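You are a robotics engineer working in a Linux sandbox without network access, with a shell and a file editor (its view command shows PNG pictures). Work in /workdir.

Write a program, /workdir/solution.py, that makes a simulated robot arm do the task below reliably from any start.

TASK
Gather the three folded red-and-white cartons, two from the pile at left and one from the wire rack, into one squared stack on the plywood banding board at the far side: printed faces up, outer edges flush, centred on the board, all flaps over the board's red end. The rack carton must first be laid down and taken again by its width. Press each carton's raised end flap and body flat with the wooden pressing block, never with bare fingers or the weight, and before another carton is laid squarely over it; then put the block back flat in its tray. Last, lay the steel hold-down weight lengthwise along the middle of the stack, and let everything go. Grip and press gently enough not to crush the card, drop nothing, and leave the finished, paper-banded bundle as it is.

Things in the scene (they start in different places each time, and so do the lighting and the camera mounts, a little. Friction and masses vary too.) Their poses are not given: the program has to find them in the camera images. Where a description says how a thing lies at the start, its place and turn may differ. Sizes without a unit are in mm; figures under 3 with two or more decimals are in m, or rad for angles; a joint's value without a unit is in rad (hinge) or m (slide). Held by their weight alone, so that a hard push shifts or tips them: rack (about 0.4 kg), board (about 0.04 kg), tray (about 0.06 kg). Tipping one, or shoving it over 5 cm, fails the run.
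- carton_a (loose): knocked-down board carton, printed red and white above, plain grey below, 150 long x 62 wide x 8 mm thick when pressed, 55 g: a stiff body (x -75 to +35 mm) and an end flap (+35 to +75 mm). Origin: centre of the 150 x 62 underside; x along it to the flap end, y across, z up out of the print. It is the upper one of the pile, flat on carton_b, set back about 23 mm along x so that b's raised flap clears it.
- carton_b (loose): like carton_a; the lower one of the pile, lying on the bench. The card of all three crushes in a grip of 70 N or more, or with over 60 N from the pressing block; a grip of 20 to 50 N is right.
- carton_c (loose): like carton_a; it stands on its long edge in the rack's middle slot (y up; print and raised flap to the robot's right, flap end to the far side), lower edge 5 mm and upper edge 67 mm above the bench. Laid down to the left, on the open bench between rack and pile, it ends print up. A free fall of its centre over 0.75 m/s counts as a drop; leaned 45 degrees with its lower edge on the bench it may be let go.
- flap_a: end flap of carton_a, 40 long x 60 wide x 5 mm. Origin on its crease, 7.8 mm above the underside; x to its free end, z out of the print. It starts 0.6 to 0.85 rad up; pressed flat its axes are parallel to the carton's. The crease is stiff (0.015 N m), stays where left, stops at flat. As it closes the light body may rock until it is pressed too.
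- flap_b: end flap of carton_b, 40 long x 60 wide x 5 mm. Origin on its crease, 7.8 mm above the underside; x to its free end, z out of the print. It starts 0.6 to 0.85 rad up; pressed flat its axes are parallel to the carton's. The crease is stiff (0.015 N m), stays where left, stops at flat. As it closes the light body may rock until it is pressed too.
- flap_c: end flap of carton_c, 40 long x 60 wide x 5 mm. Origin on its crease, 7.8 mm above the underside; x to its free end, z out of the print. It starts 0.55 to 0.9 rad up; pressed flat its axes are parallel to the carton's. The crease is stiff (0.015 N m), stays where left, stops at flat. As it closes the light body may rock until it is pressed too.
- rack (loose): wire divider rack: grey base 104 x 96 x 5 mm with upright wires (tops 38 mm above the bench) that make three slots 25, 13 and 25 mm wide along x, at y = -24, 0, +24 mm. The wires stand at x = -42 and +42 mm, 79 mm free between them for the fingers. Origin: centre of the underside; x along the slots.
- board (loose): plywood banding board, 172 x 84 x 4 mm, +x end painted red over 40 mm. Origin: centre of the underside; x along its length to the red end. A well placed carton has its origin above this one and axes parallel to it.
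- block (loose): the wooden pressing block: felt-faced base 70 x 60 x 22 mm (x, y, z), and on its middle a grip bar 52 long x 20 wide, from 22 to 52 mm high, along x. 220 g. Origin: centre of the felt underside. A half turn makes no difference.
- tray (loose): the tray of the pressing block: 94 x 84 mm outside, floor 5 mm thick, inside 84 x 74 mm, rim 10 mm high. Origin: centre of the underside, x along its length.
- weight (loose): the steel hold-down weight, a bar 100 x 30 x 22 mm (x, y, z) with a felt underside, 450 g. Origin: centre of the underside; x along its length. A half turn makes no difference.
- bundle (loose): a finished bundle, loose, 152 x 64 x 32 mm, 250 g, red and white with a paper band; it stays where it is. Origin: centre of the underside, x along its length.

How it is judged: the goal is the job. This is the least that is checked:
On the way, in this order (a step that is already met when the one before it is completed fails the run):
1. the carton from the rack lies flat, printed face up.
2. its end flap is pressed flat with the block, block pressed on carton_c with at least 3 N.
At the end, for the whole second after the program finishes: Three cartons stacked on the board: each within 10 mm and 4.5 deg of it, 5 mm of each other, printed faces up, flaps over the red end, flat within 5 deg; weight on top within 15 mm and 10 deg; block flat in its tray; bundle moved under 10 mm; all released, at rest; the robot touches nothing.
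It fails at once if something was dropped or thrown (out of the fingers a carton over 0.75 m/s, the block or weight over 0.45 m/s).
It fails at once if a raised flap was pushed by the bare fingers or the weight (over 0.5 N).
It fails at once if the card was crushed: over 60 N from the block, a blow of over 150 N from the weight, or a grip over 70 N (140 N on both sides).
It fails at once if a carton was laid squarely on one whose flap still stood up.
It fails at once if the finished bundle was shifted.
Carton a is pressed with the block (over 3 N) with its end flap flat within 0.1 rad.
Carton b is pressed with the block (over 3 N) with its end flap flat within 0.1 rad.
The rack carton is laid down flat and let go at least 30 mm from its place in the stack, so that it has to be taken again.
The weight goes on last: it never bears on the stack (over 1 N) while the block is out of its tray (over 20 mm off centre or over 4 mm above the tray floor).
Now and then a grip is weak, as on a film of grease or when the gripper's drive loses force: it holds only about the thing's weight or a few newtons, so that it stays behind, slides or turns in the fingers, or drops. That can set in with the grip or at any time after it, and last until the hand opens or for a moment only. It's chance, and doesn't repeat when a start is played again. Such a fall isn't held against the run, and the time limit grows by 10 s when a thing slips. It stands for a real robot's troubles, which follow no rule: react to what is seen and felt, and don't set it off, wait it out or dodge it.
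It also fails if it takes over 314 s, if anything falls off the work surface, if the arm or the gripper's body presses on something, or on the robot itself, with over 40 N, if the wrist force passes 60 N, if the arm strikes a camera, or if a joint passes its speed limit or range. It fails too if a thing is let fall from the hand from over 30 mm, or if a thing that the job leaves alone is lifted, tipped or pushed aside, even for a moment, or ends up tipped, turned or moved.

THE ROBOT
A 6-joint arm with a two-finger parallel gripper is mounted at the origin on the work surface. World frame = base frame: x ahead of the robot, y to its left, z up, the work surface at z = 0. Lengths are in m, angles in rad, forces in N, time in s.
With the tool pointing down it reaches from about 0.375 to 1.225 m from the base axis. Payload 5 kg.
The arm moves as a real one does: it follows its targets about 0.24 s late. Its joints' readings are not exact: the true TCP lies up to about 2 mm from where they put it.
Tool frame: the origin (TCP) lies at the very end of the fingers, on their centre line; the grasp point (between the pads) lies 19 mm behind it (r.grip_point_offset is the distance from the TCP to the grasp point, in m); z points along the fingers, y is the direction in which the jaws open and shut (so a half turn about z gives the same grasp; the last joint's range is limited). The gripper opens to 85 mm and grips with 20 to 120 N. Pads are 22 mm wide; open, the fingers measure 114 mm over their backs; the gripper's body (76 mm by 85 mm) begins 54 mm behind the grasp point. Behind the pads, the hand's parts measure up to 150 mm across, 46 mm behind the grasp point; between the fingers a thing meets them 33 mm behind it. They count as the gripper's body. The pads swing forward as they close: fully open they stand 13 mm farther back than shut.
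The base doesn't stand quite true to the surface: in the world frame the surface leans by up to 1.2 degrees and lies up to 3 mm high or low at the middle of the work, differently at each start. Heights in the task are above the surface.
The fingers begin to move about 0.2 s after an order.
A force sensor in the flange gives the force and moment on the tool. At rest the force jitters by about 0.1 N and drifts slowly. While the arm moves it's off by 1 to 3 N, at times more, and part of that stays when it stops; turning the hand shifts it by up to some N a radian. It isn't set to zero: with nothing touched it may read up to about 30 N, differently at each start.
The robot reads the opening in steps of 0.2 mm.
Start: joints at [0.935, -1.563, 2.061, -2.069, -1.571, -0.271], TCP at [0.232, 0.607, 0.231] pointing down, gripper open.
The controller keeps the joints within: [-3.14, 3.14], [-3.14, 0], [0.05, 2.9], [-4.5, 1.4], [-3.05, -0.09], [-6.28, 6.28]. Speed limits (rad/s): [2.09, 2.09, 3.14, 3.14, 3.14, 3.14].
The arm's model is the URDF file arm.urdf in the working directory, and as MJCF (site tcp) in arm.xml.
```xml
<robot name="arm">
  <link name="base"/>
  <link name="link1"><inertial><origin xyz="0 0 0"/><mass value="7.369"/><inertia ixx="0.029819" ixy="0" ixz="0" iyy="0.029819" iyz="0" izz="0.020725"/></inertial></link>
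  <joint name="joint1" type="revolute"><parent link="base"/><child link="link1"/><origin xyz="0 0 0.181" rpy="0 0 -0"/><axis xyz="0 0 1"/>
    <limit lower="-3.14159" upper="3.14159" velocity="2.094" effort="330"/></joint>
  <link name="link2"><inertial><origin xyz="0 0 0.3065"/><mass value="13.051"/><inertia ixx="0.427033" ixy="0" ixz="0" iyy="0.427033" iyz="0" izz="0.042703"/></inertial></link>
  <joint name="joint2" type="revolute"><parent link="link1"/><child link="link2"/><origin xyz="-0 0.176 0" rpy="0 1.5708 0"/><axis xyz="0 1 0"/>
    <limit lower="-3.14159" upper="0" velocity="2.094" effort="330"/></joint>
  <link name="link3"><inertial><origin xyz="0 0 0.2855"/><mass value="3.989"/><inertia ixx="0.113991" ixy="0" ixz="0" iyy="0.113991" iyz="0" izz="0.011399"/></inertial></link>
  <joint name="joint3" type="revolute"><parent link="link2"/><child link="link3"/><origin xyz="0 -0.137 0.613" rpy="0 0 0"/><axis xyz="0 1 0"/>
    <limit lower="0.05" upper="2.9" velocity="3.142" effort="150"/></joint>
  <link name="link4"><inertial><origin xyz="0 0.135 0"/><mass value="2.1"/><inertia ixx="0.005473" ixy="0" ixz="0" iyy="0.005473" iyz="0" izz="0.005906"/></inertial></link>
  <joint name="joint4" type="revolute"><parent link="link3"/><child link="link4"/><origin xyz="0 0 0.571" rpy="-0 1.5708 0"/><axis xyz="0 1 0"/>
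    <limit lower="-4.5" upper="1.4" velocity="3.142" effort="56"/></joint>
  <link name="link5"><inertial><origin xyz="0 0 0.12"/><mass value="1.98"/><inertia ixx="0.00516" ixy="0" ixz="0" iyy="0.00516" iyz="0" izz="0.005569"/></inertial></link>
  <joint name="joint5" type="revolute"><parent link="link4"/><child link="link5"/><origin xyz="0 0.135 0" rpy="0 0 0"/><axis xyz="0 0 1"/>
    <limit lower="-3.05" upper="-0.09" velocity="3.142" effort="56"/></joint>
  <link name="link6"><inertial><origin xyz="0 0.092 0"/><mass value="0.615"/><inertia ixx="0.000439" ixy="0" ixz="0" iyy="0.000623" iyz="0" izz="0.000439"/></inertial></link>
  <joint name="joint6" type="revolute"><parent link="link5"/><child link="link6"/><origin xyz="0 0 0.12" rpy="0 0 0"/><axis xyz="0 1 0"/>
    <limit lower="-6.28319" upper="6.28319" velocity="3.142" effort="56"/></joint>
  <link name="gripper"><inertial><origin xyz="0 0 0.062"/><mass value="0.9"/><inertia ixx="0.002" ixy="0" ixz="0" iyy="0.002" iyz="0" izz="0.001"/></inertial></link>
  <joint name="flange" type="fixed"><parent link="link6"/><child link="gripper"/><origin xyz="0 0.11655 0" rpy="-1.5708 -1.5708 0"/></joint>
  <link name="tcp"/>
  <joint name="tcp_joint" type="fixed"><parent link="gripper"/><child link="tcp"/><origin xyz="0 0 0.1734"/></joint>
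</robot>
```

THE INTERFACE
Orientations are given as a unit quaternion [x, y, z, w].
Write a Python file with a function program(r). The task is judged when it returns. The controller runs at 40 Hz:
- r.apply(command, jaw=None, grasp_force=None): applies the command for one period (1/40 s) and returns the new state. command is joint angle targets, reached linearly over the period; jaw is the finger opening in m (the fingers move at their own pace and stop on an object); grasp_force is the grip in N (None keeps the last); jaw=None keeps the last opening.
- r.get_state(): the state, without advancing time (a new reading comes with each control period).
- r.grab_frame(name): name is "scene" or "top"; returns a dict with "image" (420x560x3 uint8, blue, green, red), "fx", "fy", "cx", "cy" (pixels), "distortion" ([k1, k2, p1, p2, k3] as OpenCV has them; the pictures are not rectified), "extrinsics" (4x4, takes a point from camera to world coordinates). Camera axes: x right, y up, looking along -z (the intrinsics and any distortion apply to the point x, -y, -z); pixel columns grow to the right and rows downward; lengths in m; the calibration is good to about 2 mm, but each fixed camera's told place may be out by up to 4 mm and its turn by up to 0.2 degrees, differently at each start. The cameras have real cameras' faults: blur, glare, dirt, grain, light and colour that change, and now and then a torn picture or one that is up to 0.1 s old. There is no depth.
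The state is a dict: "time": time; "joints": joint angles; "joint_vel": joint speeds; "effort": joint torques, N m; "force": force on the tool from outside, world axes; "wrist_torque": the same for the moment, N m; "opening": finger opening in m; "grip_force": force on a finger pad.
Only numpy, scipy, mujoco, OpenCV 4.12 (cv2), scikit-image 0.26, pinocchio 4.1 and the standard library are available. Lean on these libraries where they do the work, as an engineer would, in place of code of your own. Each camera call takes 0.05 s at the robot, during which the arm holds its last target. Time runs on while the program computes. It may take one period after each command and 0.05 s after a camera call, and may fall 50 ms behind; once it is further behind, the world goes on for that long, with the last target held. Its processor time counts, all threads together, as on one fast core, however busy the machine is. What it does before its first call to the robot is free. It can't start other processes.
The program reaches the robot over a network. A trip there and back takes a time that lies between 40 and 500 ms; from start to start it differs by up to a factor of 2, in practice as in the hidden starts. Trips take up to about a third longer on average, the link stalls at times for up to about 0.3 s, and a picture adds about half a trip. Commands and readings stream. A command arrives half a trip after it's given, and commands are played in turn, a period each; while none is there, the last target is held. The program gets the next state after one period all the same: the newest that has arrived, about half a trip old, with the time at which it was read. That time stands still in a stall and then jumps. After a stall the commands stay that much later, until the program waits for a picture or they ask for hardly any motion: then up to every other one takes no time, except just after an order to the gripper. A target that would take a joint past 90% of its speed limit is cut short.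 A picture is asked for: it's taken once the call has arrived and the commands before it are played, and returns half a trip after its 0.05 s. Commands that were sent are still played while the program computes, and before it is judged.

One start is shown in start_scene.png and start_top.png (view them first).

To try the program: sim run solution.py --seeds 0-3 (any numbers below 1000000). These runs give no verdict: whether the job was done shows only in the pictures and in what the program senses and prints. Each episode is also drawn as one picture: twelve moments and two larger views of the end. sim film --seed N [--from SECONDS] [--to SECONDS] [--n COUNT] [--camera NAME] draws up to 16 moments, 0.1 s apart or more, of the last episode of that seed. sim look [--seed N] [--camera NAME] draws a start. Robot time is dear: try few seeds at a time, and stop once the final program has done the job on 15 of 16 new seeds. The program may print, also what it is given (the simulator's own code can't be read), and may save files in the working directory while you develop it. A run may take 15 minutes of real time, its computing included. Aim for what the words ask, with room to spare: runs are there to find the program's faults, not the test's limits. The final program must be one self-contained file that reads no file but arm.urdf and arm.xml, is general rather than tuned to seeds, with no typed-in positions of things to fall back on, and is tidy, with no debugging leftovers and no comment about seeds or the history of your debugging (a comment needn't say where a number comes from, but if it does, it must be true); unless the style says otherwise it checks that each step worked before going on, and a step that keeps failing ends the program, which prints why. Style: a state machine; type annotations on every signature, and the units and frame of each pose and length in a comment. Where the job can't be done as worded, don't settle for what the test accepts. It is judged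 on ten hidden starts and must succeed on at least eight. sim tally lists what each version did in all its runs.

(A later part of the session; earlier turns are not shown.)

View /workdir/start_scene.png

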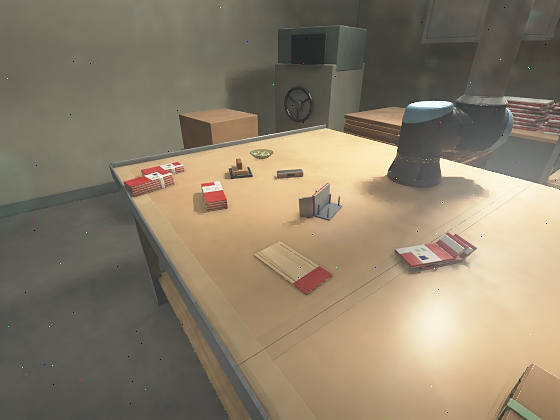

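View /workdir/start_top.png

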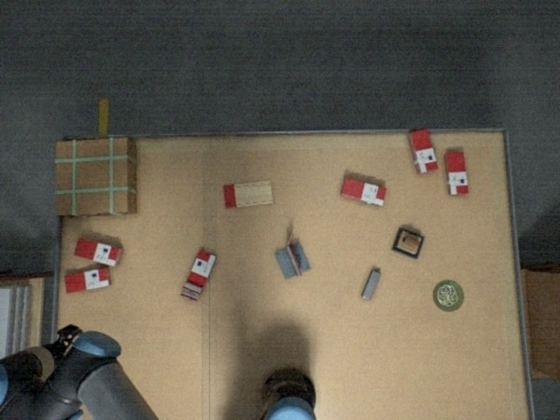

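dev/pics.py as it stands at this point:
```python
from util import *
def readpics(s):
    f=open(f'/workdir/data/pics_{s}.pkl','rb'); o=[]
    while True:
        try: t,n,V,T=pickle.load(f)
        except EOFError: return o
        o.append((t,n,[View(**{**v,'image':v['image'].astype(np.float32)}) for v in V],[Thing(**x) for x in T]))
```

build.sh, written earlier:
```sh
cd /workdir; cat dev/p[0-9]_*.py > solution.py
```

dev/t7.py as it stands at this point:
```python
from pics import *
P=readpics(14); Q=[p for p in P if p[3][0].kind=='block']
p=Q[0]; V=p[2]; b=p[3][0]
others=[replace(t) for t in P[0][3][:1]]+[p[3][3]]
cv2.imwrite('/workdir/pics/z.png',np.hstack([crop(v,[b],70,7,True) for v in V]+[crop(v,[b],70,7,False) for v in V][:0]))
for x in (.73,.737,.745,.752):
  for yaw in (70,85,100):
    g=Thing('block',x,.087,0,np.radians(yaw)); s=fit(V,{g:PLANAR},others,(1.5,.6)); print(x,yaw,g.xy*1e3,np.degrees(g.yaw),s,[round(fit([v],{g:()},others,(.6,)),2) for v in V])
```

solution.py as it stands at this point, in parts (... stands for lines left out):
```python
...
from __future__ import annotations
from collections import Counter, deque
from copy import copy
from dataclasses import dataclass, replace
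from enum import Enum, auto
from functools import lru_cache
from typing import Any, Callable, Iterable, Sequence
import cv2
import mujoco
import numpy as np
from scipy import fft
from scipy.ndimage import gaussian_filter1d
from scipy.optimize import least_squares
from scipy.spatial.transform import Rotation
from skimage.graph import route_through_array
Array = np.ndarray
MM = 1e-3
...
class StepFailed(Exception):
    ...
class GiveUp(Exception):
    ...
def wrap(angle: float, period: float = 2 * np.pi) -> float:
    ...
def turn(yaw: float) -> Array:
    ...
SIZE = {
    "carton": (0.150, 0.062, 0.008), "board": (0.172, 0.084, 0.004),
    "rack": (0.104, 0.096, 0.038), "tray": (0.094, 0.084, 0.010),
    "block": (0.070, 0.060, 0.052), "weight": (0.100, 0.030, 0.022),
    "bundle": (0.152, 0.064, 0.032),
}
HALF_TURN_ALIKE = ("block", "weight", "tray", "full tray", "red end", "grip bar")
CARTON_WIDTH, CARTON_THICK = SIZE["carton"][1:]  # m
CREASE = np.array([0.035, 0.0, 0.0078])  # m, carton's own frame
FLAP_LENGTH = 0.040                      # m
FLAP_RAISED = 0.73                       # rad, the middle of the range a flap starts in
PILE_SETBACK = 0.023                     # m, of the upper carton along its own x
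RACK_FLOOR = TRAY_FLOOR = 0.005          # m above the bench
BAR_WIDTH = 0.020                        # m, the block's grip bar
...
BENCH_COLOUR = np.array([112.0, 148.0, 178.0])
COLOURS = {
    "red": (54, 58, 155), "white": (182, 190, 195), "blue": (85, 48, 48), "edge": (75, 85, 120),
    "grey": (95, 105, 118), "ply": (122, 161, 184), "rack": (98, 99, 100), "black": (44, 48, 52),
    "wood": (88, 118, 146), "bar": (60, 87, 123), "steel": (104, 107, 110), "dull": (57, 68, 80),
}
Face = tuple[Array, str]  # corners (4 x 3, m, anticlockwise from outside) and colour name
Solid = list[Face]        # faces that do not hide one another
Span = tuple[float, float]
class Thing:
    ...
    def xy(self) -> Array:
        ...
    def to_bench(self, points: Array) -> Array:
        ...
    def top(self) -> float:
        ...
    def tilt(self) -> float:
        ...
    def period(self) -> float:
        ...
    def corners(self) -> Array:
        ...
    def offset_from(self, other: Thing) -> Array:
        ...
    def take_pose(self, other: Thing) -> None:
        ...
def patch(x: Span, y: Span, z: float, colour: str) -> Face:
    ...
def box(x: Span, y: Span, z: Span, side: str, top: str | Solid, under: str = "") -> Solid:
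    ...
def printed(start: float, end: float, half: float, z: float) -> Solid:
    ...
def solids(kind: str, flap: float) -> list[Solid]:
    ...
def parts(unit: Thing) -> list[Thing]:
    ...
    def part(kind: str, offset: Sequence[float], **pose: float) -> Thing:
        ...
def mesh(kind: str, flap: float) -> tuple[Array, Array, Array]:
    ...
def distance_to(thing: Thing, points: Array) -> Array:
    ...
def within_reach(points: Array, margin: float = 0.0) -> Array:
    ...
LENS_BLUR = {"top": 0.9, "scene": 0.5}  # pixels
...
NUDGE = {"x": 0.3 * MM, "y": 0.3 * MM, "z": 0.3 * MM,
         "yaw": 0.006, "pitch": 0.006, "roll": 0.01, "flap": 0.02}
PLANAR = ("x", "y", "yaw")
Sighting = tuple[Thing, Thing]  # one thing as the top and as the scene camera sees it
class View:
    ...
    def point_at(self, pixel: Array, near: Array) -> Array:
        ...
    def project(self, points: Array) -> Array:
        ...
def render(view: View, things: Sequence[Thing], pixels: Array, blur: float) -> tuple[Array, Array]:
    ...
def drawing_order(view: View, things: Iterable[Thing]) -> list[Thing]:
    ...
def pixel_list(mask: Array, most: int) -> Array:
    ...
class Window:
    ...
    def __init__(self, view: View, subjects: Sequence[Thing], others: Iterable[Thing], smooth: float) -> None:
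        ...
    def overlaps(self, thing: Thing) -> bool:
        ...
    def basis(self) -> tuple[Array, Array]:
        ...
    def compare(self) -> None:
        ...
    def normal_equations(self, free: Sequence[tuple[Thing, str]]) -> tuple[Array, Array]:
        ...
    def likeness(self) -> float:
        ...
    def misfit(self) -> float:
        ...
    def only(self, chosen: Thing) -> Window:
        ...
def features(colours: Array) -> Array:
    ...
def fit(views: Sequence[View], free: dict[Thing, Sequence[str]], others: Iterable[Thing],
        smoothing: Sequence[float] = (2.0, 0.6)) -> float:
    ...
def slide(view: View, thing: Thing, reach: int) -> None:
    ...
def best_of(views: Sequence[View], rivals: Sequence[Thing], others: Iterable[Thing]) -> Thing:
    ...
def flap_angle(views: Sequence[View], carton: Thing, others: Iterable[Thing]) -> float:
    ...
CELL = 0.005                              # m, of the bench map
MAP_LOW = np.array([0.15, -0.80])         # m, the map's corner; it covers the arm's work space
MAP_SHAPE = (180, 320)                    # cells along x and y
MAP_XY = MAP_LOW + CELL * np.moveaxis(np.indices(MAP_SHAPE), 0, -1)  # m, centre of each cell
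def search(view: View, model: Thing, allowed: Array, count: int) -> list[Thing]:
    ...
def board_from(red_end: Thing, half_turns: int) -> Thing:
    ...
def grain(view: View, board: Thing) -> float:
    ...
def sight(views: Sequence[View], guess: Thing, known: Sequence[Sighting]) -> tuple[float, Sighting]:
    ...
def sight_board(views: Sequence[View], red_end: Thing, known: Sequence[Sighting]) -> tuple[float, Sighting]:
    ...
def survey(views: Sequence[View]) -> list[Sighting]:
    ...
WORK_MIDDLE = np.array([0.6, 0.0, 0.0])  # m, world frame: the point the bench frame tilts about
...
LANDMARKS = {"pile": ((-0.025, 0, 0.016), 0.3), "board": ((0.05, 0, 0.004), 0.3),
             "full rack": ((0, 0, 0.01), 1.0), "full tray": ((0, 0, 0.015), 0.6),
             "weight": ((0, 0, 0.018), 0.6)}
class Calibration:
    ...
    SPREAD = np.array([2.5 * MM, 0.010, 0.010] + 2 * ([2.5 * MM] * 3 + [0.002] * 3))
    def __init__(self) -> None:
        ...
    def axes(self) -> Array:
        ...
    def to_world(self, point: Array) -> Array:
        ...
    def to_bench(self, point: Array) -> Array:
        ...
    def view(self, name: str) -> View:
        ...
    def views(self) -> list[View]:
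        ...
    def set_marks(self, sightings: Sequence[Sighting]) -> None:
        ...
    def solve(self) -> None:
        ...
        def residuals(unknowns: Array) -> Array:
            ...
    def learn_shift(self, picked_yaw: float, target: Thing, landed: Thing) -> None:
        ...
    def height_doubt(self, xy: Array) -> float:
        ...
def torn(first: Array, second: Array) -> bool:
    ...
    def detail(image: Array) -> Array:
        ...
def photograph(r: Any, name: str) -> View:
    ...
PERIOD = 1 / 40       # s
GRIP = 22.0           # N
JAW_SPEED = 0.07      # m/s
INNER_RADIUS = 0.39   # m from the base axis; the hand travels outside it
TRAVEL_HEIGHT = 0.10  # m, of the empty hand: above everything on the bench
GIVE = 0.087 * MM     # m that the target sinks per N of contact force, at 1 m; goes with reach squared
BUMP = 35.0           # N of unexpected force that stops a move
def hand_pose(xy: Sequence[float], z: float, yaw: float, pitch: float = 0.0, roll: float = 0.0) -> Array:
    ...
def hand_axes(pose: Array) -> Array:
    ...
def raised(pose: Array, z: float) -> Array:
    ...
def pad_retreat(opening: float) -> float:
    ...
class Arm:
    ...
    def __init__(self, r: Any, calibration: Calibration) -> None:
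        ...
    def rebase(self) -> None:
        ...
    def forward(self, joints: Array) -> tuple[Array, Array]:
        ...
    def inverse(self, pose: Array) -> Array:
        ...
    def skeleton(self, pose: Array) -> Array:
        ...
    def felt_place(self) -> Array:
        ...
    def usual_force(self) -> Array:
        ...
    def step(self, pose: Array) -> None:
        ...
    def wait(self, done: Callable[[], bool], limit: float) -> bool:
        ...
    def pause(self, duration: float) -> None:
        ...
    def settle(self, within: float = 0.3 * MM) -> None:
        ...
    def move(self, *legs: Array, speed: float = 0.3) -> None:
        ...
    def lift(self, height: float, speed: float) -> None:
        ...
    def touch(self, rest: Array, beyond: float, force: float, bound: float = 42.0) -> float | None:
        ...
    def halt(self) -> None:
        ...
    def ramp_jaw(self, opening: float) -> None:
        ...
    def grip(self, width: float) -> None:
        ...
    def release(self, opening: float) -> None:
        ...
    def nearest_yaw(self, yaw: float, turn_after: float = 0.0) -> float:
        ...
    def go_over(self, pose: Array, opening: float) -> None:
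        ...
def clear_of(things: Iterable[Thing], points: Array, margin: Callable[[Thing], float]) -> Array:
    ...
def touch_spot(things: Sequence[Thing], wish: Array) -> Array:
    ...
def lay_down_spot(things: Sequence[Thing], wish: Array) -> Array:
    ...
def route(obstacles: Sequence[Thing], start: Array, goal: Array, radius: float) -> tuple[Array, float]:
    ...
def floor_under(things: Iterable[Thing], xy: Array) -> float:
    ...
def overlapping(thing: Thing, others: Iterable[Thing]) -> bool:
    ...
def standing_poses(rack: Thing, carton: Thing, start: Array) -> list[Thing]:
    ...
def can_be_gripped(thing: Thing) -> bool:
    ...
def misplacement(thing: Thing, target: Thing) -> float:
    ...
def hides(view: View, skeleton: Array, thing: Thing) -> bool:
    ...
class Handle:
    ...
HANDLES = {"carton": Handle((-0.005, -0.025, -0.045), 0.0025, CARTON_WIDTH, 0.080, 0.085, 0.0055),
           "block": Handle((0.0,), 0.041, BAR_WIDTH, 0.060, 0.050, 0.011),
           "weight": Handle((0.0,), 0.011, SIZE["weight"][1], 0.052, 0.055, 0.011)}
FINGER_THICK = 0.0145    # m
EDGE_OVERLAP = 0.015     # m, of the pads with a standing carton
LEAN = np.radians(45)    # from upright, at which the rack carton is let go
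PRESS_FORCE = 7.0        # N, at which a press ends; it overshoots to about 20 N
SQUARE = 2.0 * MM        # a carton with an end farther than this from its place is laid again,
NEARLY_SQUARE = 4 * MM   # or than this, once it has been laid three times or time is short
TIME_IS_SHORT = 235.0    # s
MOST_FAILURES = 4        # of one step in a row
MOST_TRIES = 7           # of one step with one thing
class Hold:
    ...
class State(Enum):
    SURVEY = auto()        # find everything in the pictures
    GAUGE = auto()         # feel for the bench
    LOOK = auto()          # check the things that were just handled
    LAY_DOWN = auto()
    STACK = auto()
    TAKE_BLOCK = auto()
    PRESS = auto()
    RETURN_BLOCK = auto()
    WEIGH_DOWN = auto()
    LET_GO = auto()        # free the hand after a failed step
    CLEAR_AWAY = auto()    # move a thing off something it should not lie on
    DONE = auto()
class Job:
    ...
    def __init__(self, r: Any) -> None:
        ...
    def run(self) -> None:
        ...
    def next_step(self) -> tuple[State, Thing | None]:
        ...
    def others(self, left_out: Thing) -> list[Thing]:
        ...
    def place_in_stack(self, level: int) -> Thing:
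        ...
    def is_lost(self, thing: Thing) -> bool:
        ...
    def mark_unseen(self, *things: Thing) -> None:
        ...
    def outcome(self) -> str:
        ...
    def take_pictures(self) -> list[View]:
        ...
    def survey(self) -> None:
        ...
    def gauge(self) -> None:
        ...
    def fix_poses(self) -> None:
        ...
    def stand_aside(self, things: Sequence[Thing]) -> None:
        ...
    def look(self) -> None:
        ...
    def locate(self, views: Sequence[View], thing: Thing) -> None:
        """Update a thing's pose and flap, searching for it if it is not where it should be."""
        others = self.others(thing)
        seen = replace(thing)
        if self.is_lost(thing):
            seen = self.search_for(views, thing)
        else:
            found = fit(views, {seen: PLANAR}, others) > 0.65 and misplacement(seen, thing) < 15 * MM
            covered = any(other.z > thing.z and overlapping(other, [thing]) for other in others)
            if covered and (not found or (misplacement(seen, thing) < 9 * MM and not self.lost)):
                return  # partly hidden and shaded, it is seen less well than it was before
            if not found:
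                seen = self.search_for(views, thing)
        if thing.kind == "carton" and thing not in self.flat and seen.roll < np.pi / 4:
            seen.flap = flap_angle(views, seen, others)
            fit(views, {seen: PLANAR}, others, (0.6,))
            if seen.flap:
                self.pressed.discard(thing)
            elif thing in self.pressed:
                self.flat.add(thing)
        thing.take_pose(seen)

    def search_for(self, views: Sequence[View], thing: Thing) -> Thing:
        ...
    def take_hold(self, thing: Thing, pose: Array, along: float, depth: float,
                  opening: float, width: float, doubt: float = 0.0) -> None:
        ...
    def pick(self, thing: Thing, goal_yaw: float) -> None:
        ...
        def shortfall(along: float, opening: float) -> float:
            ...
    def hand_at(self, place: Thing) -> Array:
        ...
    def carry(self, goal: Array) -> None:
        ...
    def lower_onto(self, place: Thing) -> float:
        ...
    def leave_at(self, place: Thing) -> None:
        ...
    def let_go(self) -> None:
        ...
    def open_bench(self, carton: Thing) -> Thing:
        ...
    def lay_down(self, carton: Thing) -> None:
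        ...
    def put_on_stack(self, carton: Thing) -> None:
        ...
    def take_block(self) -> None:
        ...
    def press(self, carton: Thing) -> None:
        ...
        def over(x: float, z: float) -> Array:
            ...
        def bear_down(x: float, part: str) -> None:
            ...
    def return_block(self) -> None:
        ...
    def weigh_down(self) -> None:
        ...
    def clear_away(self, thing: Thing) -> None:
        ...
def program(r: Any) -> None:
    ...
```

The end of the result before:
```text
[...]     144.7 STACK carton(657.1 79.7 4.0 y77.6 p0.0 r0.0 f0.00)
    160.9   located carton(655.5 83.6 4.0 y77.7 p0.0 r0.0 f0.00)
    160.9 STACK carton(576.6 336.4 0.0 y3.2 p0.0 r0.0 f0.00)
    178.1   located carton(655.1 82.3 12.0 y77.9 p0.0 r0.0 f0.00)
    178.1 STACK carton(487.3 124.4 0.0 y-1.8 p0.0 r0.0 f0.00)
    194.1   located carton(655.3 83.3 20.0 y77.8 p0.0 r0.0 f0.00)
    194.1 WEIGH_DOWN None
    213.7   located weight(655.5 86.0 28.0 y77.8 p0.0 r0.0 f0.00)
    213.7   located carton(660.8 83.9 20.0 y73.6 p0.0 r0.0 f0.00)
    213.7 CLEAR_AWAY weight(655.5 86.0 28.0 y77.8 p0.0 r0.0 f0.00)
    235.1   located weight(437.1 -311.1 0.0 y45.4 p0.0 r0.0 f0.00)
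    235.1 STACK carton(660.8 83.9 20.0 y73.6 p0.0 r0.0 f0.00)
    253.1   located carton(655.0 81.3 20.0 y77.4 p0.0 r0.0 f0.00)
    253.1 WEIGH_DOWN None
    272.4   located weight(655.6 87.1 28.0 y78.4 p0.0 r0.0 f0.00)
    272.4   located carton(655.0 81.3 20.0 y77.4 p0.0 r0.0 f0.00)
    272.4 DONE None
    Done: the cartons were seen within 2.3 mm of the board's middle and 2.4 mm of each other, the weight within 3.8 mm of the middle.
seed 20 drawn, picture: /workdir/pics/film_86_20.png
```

```bash
cd /workdir/dev; cat > t9.py <<'E'
from pics import *
P=readpics(20); p=[p for p in P if 213<p[0]<214][-1]; q=[p for p in P if 194<p[0]<195][-1]; w=[p for p in P if 213<p[0]<214][0][3][0]
c=q[3][0]
cv2.imwrite('/workdir/pics/z.png',np.vstack([np.hstack([crop(v,[c],42,9,True) for v in x[2]]) for x in (q,p)]))
oth=[P[0][3][0],replace(c,z=.004),replace(c,z=.012),w]
for V in (p[2],p[2][:1],p[2][1:]):
  for sm in ((2.,.6),(.6,)):
    g=replace(c); s0=fit(V,{g:()},oth,(.6,)); s=fit(V,{g:PLANAR},oth,sm); print(len(V),sm,round(s0,3),round(s,3),g.offset_from(c)*1e3,np.degrees(g.yaw-c.yaw))
E
python t9.py
```

View /workdir/pics/z.png

```text
2 (2.0, 0.6) 0.877 0.857 [ 1.71 -5.32] -4.314702949416975
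2 (0.6,) 0.877 0.885 [ 1.31 -2.4 ] -1.5774899685102464
1 (2.0, 0.6) 0.943 0.93 [ 2.39 -6.94] -5.438128777243732
1 (0.6,) 0.943 0.929 [ 2.82 -6.88] -5.3133025614696825
1 (2.0, 0.6) 0.811 0.815 [ 0.19 -1.36] -0.5962278176819513
1 (0.6,) 0.811 0.814 [ 0.17 -1.36] -0.5771529303652199
```

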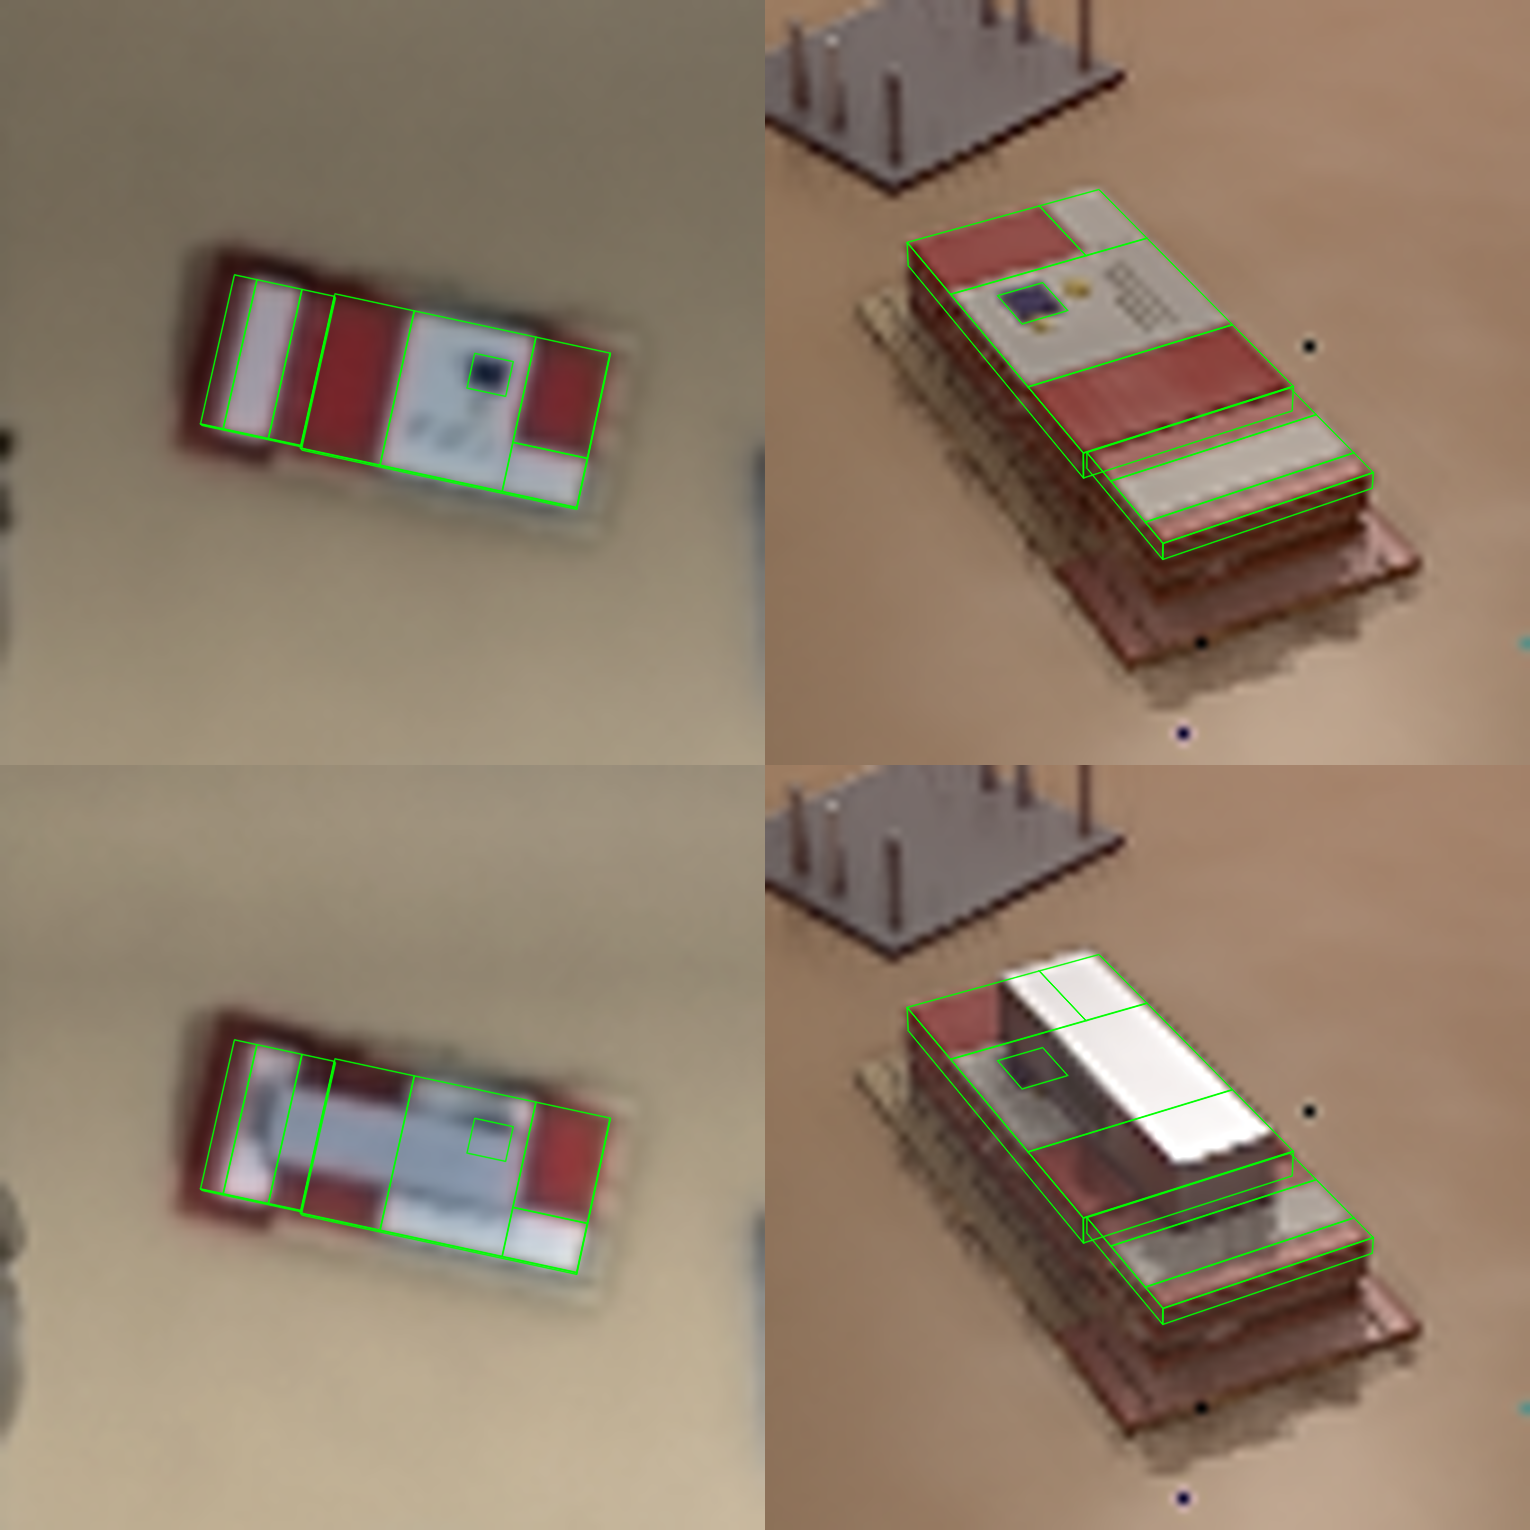

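```bash
cd /workdir/dev; python - <<'E'
p='p5_job.py'; s=open(p).read()
def rep(a,b):
    global s
    assert s.count(a)==1,a
    s=s.replace(a,b)
rep('''            found = fit(views, {seen: PLANAR}, others) > 0.65 and misplacement(seen, thing) < 15 * MM
''','''            likeness = fit(views, {seen: PLANAR}, others)
            found = likeness > 0.65 and misplacement(seen, thing) < 15 * MM
''')
rep('''            if covered and (not found or (misplacement(seen, thing) < 9 * MM and not self.lost)):
                return  # partly hidden and shaded, it is seen less well than it was before
''','''            if covered and not (found and likeness > fit(views, {thing: ()}, others, (0.6,)) + 0.05):
                return  # partly hidden and shaded, it counts as moved only if that is plain to see
''')
open(p,'w').write(s)
E
rm -f inj_*.txt; sh build.sh; cd ..; python -m pyflakes solution.py; awk 'length>120{print NR": "length": "$0}' solution.py; sed -n '/^# -* planning/,$p' solution.py | sed -n 1,330p
```

```text
# ---------------------------------------------------------------------------------- planning

def clear_of(things: Iterable[Thing], points: Array, margin: Callable[[Thing], float]) -> Array:
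    """Which points (... x 2, m, bench frame) keep a margin (m) from every thing."""
    return np.all([distance_to(thing, points) > margin(thing) for thing in things], axis=0)


def touch_spot(things: Sequence[Thing], wish: Array) -> Array:
    """The place (m, bench frame) nearest to a wish at which the shut fingers can reach the bench.

    It keeps well away from the base, near which the arm is so stiff that feeling takes long."""
    points = MAP_XY[within_reach(MAP_XY, 0.15) & clear_of(things, MAP_XY, lambda thing: 0.03 + thing.top)]
    return points[np.linalg.norm(points - wish, axis=1).argmin()]


def lay_down_spot(things: Sequence[Thing], wish: Array) -> Array:
    """A place (m, bench frame) near a wish for the lower edge of a carton that is leaned to +y.

    It leaves room for the carton, for the leaning hand, and for the fingers that take it again."""
    points = MAP_XY[::2, ::2][within_reach(MAP_XY[::2, ::2], 0.05)]
    room = np.full(len(points), 0.04)
    for thing in things:
        for dx, dy in [(dx, dy) for dx in (-0.07, 0.0, 0.08) for dy in (-0.02, 0.03, 0.09)]:
            room = np.minimum(room, distance_to(thing, points + [dx, dy]))
        if thing.top > 0.02:
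            for dx in (-0.04, 0.0, 0.04):
                room = np.minimum(room, distance_to(thing, points + [dx, 0.15]))
    return points[(room - 0.1 * np.linalg.norm(points - wish, axis=1)).argmax()]


def route(obstacles: Sequence[Thing], start: Array, goal: Array, radius: float) -> tuple[Array, float]:
    """A path (n x 2, m, bench frame) for a load of a radius (m) that keeps to the open bench where
    it can, and the height (m) of the highest thing that it passes."""
    points = MAP_XY[::2, ::2]
    cost = np.where(within_reach(points, 0.02), 1.0, 40.0)
    for thing in obstacles:
        worth = 30 if thing.kind in ("bundle", "rack") else 6
        cost += worth * np.clip(1 - distance_to(thing, points) / (radius + 0.03), 0, 1)
    ends = [tuple(np.clip(np.round((p - MAP_LOW) / (2 * CELL)), 0, np.array(cost.shape) - 1).astype(int))
            for p in (start, goal)]
    cells, _ = route_through_array(cost, *ends)
    path = np.vstack([np.tile(start, (16, 1)), points[tuple(np.transpose(cells))][1:-1], np.tile(goal, (16, 1))])
    path = gaussian_filter1d(path, 4, axis=0, mode="nearest")
    path[[0, -1]] = start, goal
    return path, max([t.top for t in obstacles if distance_to(t, path).min() < radius + 0.01], default=0.0)


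def floor_under(things: Iterable[Thing], xy: Array) -> float:
    """The height (m) of what lies at a place (m, bench frame); flaps do not count."""
    heights = [0.0]
    for thing in things:
        if distance_to(thing, xy) > 0:
            continue
        if thing.kind == "rack" and abs((xy - thing.xy) @ turn(thing.yaw)[:, 0]) < 0.036:
            heights.append(RACK_FLOOR)  # between the rows of wires
        else:
            heights.append(thing.top if thing.tilt else thing.z + SIZE[thing.kind][2])
    return max(heights)


def overlapping(thing: Thing, others: Iterable[Thing]) -> bool:
    """Whether, seen from above, a thing reaches over any other."""
    length, width, _ = SIZE[thing.kind]
    points = thing.to_bench([[x * length, y * width, 0] for x in np.linspace(-0.5, 0.5, 5) for y in (-0.5, 0, 0.5)])
    return any(distance_to(other, points[:, :2]).min() == 0 for other in others)


def standing_poses(rack: Thing, carton: Thing, start: Array) -> list[Thing]:
    """The ways in which a carton that fell on its way from `start` (m, bench frame) can stay on
    edge: leaning in one of the rack's wide slots, or propped up by its flap on the bench."""
    leaning = [Thing("carton", *rack.to_bench([x, y, 0.034]), rack.yaw, roll=np.radians(roll), flap=carton.flap)
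               for x in (-0.015, 0.002, 0.02) for y, roll in ((0.03, 60), (0.02, 120), (-0.018, 60), (-0.028, 120))]
    way = np.linspace(start, carton.xy, 2 + int(np.linalg.norm(carton.xy - start) / 0.015))
    return leaning + [Thing("carton", *xy, CARTON_WIDTH / 2, carton.yaw, roll=np.pi / 2, flap=carton.flap)
                      for xy in way if distance_to(rack, xy) > 0]


def can_be_gripped(thing: Thing) -> bool:
    """Whether a pose is above the bench, and either roughly level or roughly on edge."""
    level = thing.tilt < 0.65
    on_edge = abs(thing.roll - np.pi / 2) < 0.65 and abs(thing.pitch) < 0.3 and thing.z > 0.02
    return thing.z > -3 * MM and (level or on_edge)


def misplacement(thing: Thing, target: Thing) -> float:
    """How far (m) the worse end of a thing is from its place, seen from above."""
    along, across = np.abs(thing.offset_from(target))
    twist = wrap(thing.yaw - target.yaw, thing.period)
    return float(np.hypot(along, across + abs(twist) * SIZE[thing.kind][0] / 2))


def hides(view: View, skeleton: Array, thing: Thing) -> bool:
    """Whether the arm, given as points (m, bench frame), comes into the line of sight of a thing."""
    rays, ray = skeleton - view.place, thing.to_bench([0, 0, 0]) - view.place
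    ranges, distance = np.linalg.norm(rays, axis=1), np.linalg.norm(ray)
    angles = np.arccos(np.clip(rays @ ray / (ranges * distance), -1, 1))
    return bool(np.any(angles < 0.075 / ranges + 0.10 / distance))


# --------------------------------------------------------------------------------------- job

@dataclass(frozen=True)
class Handle:
    """How a kind of thing is held from above; lengths in m, own frame."""
    places: tuple[float, ...]  # x of the fingers, the best first
    height: float              # of the fingertips
    width: float
    opening: float             # of the fingers before and after
    radius: float              # of the thing about the fingers
    overlap: float             # of the pads with the thing: as far as it can slide unnoticed


HANDLES = {"carton": Handle((-0.005, -0.025, -0.045), 0.0025, CARTON_WIDTH, 0.080, 0.085, 0.0055),
           "block": Handle((0.0,), 0.041, BAR_WIDTH, 0.060, 0.050, 0.011),
           "weight": Handle((0.0,), 0.011, SIZE["weight"][1], 0.052, 0.055, 0.011)}
FINGER_THICK = 0.0145    # m
EDGE_OVERLAP = 0.015     # m, of the pads with a standing carton
LEAN = np.radians(45)    # from upright, at which the rack carton is let go
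PRESS_FORCE = 7.0        # N, at which a press ends; it overshoots to about 20 N
SQUARE = 2.0 * MM        # a carton with an end farther than this from its place is laid again,
NEARLY_SQUARE = 4 * MM   # or than this, once it has been laid three times or time is short
TIME_IS_SHORT = 235.0    # s
MOST_FAILURES = 4        # of one step in a row
MOST_TRIES = 7           # of one step with one thing


@dataclass
class Hold:
    """A thing in the hand, or about to be."""
    thing: Thing
    origin: Thing   # where it lay
    pose: Array     # the hand pose in which it is gripped there
    along: float    # m, own frame: x of the fingers
    depth: float    # m, from its lowest point up to the TCP
    failed: bool = False


class State(Enum):
    SURVEY = auto()        # find everything in the pictures
    GAUGE = auto()         # feel for the bench
    LOOK = auto()          # check the things that were just handled
    LAY_DOWN = auto()
    STACK = auto()
    TAKE_BLOCK = auto()
    PRESS = auto()
    RETURN_BLOCK = auto()
    WEIGH_DOWN = auto()
    LET_GO = auto()        # free the hand after a failed step
    CLEAR_AWAY = auto()    # move a thing off something it should not lie on
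    DONE = auto()


class Job:
    """The state machine. Each state does one step; the next follows from what is known by then."""

    board: Thing
    rack: Thing
    tray: Thing
    block: Thing
    weight: Thing
    upper: Thing        # the pile's cartons
    lower: Thing
    rack_carton: Thing

    def __init__(self, r: Any) -> None:
        self.r = r
        self.calibration = Calibration()
        self.arm = Arm(r, self.calibration)
        self.sightings: list[Sighting] = []
        self.things: list[Thing] = []        # everything on the bench, at its believed pose
        self.homes: dict[Thing, Thing] = {}  # where the block and the weight were first seen
        self.stack: list[Thing] = []         # the cartons on the board, the lowest first
        self.pressed: set[Thing] = set()     # cartons that the block was felt to bear on
        self.flat: set[Thing] = set()        # ... and that were then seen to be flat
        self.block_in_tray = True
        self.hold: Hold | None = None
        self.unseen: list[Thing] = []        # things handled since they were last seen
        self.lost: Hold | None = None        # a hold that failed since then
        self.perched: set[Thing] = set()     # things that fell or slipped, and are not flat on the bench
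        self.placing: tuple[Thing, float, Thing] | None = None  # carton, its yaw before (rad), target
        self.times_laid: Counter[Thing] = Counter()

    def run(self) -> None:
        """Go from state to state until the job is done or a step keeps failing."""
        steps: dict[State, Callable[..., None]] = {
            State.SURVEY: self.survey, State.GAUGE: self.gauge, State.LOOK: self.look,
            State.LAY_DOWN: self.lay_down, State.STACK: self.put_on_stack,
            State.TAKE_BLOCK: self.take_block, State.PRESS: self.press,
            State.RETURN_BLOCK: self.return_block, State.WEIGH_DOWN: self.weigh_down,
            State.LET_GO: self.let_go, State.CLEAR_AWAY: self.clear_away}
        failures: Counter[State] = Counter()
        tries: Counter[tuple[State, Thing | None]] = Counter()
        state, subject = self.next_step()
        while state is not State.DONE:
            tries[state, subject] += 1
            if tries[state, subject] > MOST_TRIES and state not in (State.LOOK, State.LET_GO):
                raise GiveUp(f"{state.name} has not had its effect in {MOST_TRIES} tries")
            try:
                steps[state](*([subject] if subject else []))
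                failures[state] = 0
            except StepFailed as failure:
                print(f"{state.name} at {self.arm.state['time']:.0f} s: {failure}")
                failures[state] += 1
                if failures[state] >= MOST_FAILURES:
                    raise GiveUp(f"{state.name} failed {MOST_FAILURES} times in a row: {failure}") from failure
                if self.hold:
                    self.hold.failed = True
            state, subject = self.next_step()

    def next_step(self) -> tuple[State, Thing | None]:
        """The first thing that is still to be done, and the carton or weight it concerns."""
        if not self.sightings:
            return State.SURVEY, None
        if not self.things:
            return State.GAUGE, None
        unpressed = [c for c in (self.rack_carton, self.lower, self.upper) if c not in self.pressed]
        if self.hold:  # only the block stays in the hand from one step to the next
            if self.hold.failed:
                return State.LET_GO, None
            return (State.PRESS, unpressed[0]) if unpressed else (State.RETURN_BLOCK, None)
        if self.unseen:
            return State.LOOK, None
        if self.rack_carton.roll > np.pi / 4:
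            return State.LAY_DOWN, self.rack_carton
        if self.rack_carton in self.perched and self.rack_carton in unpressed:
            return State.CLEAR_AWAY, self.rack_carton
        if not self.stack:
            return State.STACK, self.upper
        if unpressed or not self.block_in_tray:
            return State.TAKE_BLOCK, None
        for carton in (self.lower, self.rack_carton):
            if carton in self.perched:
                return State.STACK, carton
        last = self.stack[-1]
        weighed_down = distance_to(self.board, self.weight.xy) < 0.02 and self.weight.z > CARTON_THICK
        fussy = self.times_laid[last] < 3 and self.arm.state["time"] < TIME_IS_SHORT and not weighed_down
        if misplacement(last, self.place_in_stack(len(self.stack) - 1)) > (SQUARE if fussy else NEARLY_SQUARE):
            return (State.CLEAR_AWAY, self.weight) if weighed_down else (State.STACK, last)
        for carton in (self.lower, self.rack_carton):
            if carton not in self.stack:
                return State.STACK, carton
        if misplacement(self.weight, self.place_in_stack(0)) > 9 * MM or self.weight in self.perched:
            return State.WEIGH_DOWN, None
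        return State.DONE, None

    def others(self, left_out: Thing) -> list[Thing]:
        return [thing for thing in self.things if thing is not left_out]

    def place_in_stack(self, level: int) -> Thing:
        """The lowest carton goes on the board's middle, the others flush with the lowest."""
        base = self.stack[0] if level else self.board
        return Thing("carton", base.x, base.y, SIZE["board"][2] + level * CARTON_THICK, base.yaw)

    def is_lost(self, thing: Thing) -> bool:
        return self.lost is not None and thing is self.lost.thing

    def mark_unseen(self, *things: Thing) -> None:
        self.unseen += [thing for thing in things if thing not in self.unseen]

    def outcome(self) -> str:
        """The finished stack as it was last seen."""
        off_centre = max(misplacement(carton, self.board) for carton in self.stack)
        uneven = max(misplacement(one, other) for one in self.stack for other in self.stack)
        return (f"the cartons were seen within {off_centre / MM:.1f} mm of the board's middle and "
                f"{uneven / MM:.1f} mm of each other, the weight within "
                f"{misplacement(self.weight, self.board) / MM:.1f} mm of the middle.")

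    # -- seeing

    def take_pictures(self) -> list[View]:
        self.calibration.told = {name: photograph(self.r, name) for name in ("top", "scene")}
        return self.calibration.views()

    def survey(self) -> None:
        """Find the things, and match the two cameras to each other on them."""
        self.sightings = survey(self.take_pictures())
        self.calibration.set_marks(self.sightings)
        self.calibration.solve()
        self.arm.rebase()

    def gauge(self) -> None:
        """Feel for the bench at three places, then fix the things' poses with both cameras."""
        arm, calibration = self.arm, self.calibration
        rough = [pair[0] for pair in self.sightings]
        at = {thing.kind: thing.xy for thing in rough}
        wishes = [0.8 * at["pile"] + 0.2 * at["full rack"], at["board"] + [0.03, 0],
                  (at["full rack"] + at["full tray"]) / 2 - [0.1, 0]]
        for wish in wishes[len(calibration.touches):]:
            spot = touch_spot(rough, wish)
            doubt = 3.5 * calibration.height_doubt(spot) + 1 * MM
            arm.go_over(hand_pose(spot, doubt, arm.pose[3]), 0.0)
            height = arm.touch(raised(arm.pose, -2 * doubt), 0.0, 3.0, bound=30.0)
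            if height is None:
                raise StepFailed("the bench was not felt")
            calibration.touches.append(calibration.to_world(np.r_[spot, height]))
            arm.move(raised(arm.pose, height + 10 * MM))
            calibration.solve()
            arm.rebase()
        arm.move(raised(arm.pose, TRAVEL_HEIGHT))
        self.fix_poses()

    def fix_poses(self) -> None:
        """Now that the cameras agree, fit each thing in both of the first pictures at once."""
        calibration = self.calibration
        views = calibration.views()
        units = [pair[0] for pair in self.sightings]
        for unit in units:
            fit(views[:1], {unit: PLANAR}, units, (0.6,))
        for unit in units:
            if unit.kind in LANDMARKS:
                rivals = [replace(unit), replace(unit)]
                slide(views[1], rivals[1], 4)
                rest = [other for other in units if other is not unit]
                unit.take_pose(max(rivals, key=lambda rival: fit(views, {rival: PLANAR}, rest, (1.2, 0.6))))
        found = {unit.kind: unit for unit in units}
        self.board, self.weight = found["board"], found["weight"]
        self.lower, self.upper = parts(found["pile"])
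        self.rack, self.rack_carton = parts(found["full rack"])
        self.tray, self.block = parts(found["full tray"])
        self.things = [self.board, self.weight, self.lower, self.upper, self.rack, self.rack_carton,
                       self.tray, self.block] + [unit for unit in units if unit.kind == "bundle"]
        fit(views, {self.upper: PLANAR + ("flap",), self.lower: PLANAR}, self.things, (0.6,))
        fit(views, {self.block: PLANAR, self.tray: PLANAR}, self.things, (0.6,))
        self.homes = {thing: replace(thing) for thing in (self.block, self.weight)}

    def stand_aside(self, things: Sequence[Thing]) -> None:
        """Take the arm to the nearest place from which it hides the things from neither camera."""
        arm, views = self.arm, self.calibration.views()
        spots = [turn(bearing) @ [radius, 0] for bearing in np.arange(-1.1, 1.25, 0.1) for radius in (0.42, 0.6)]
        spots.sort(key=lambda spot: np.linalg.norm(spot - arm.pose[:2]))
```

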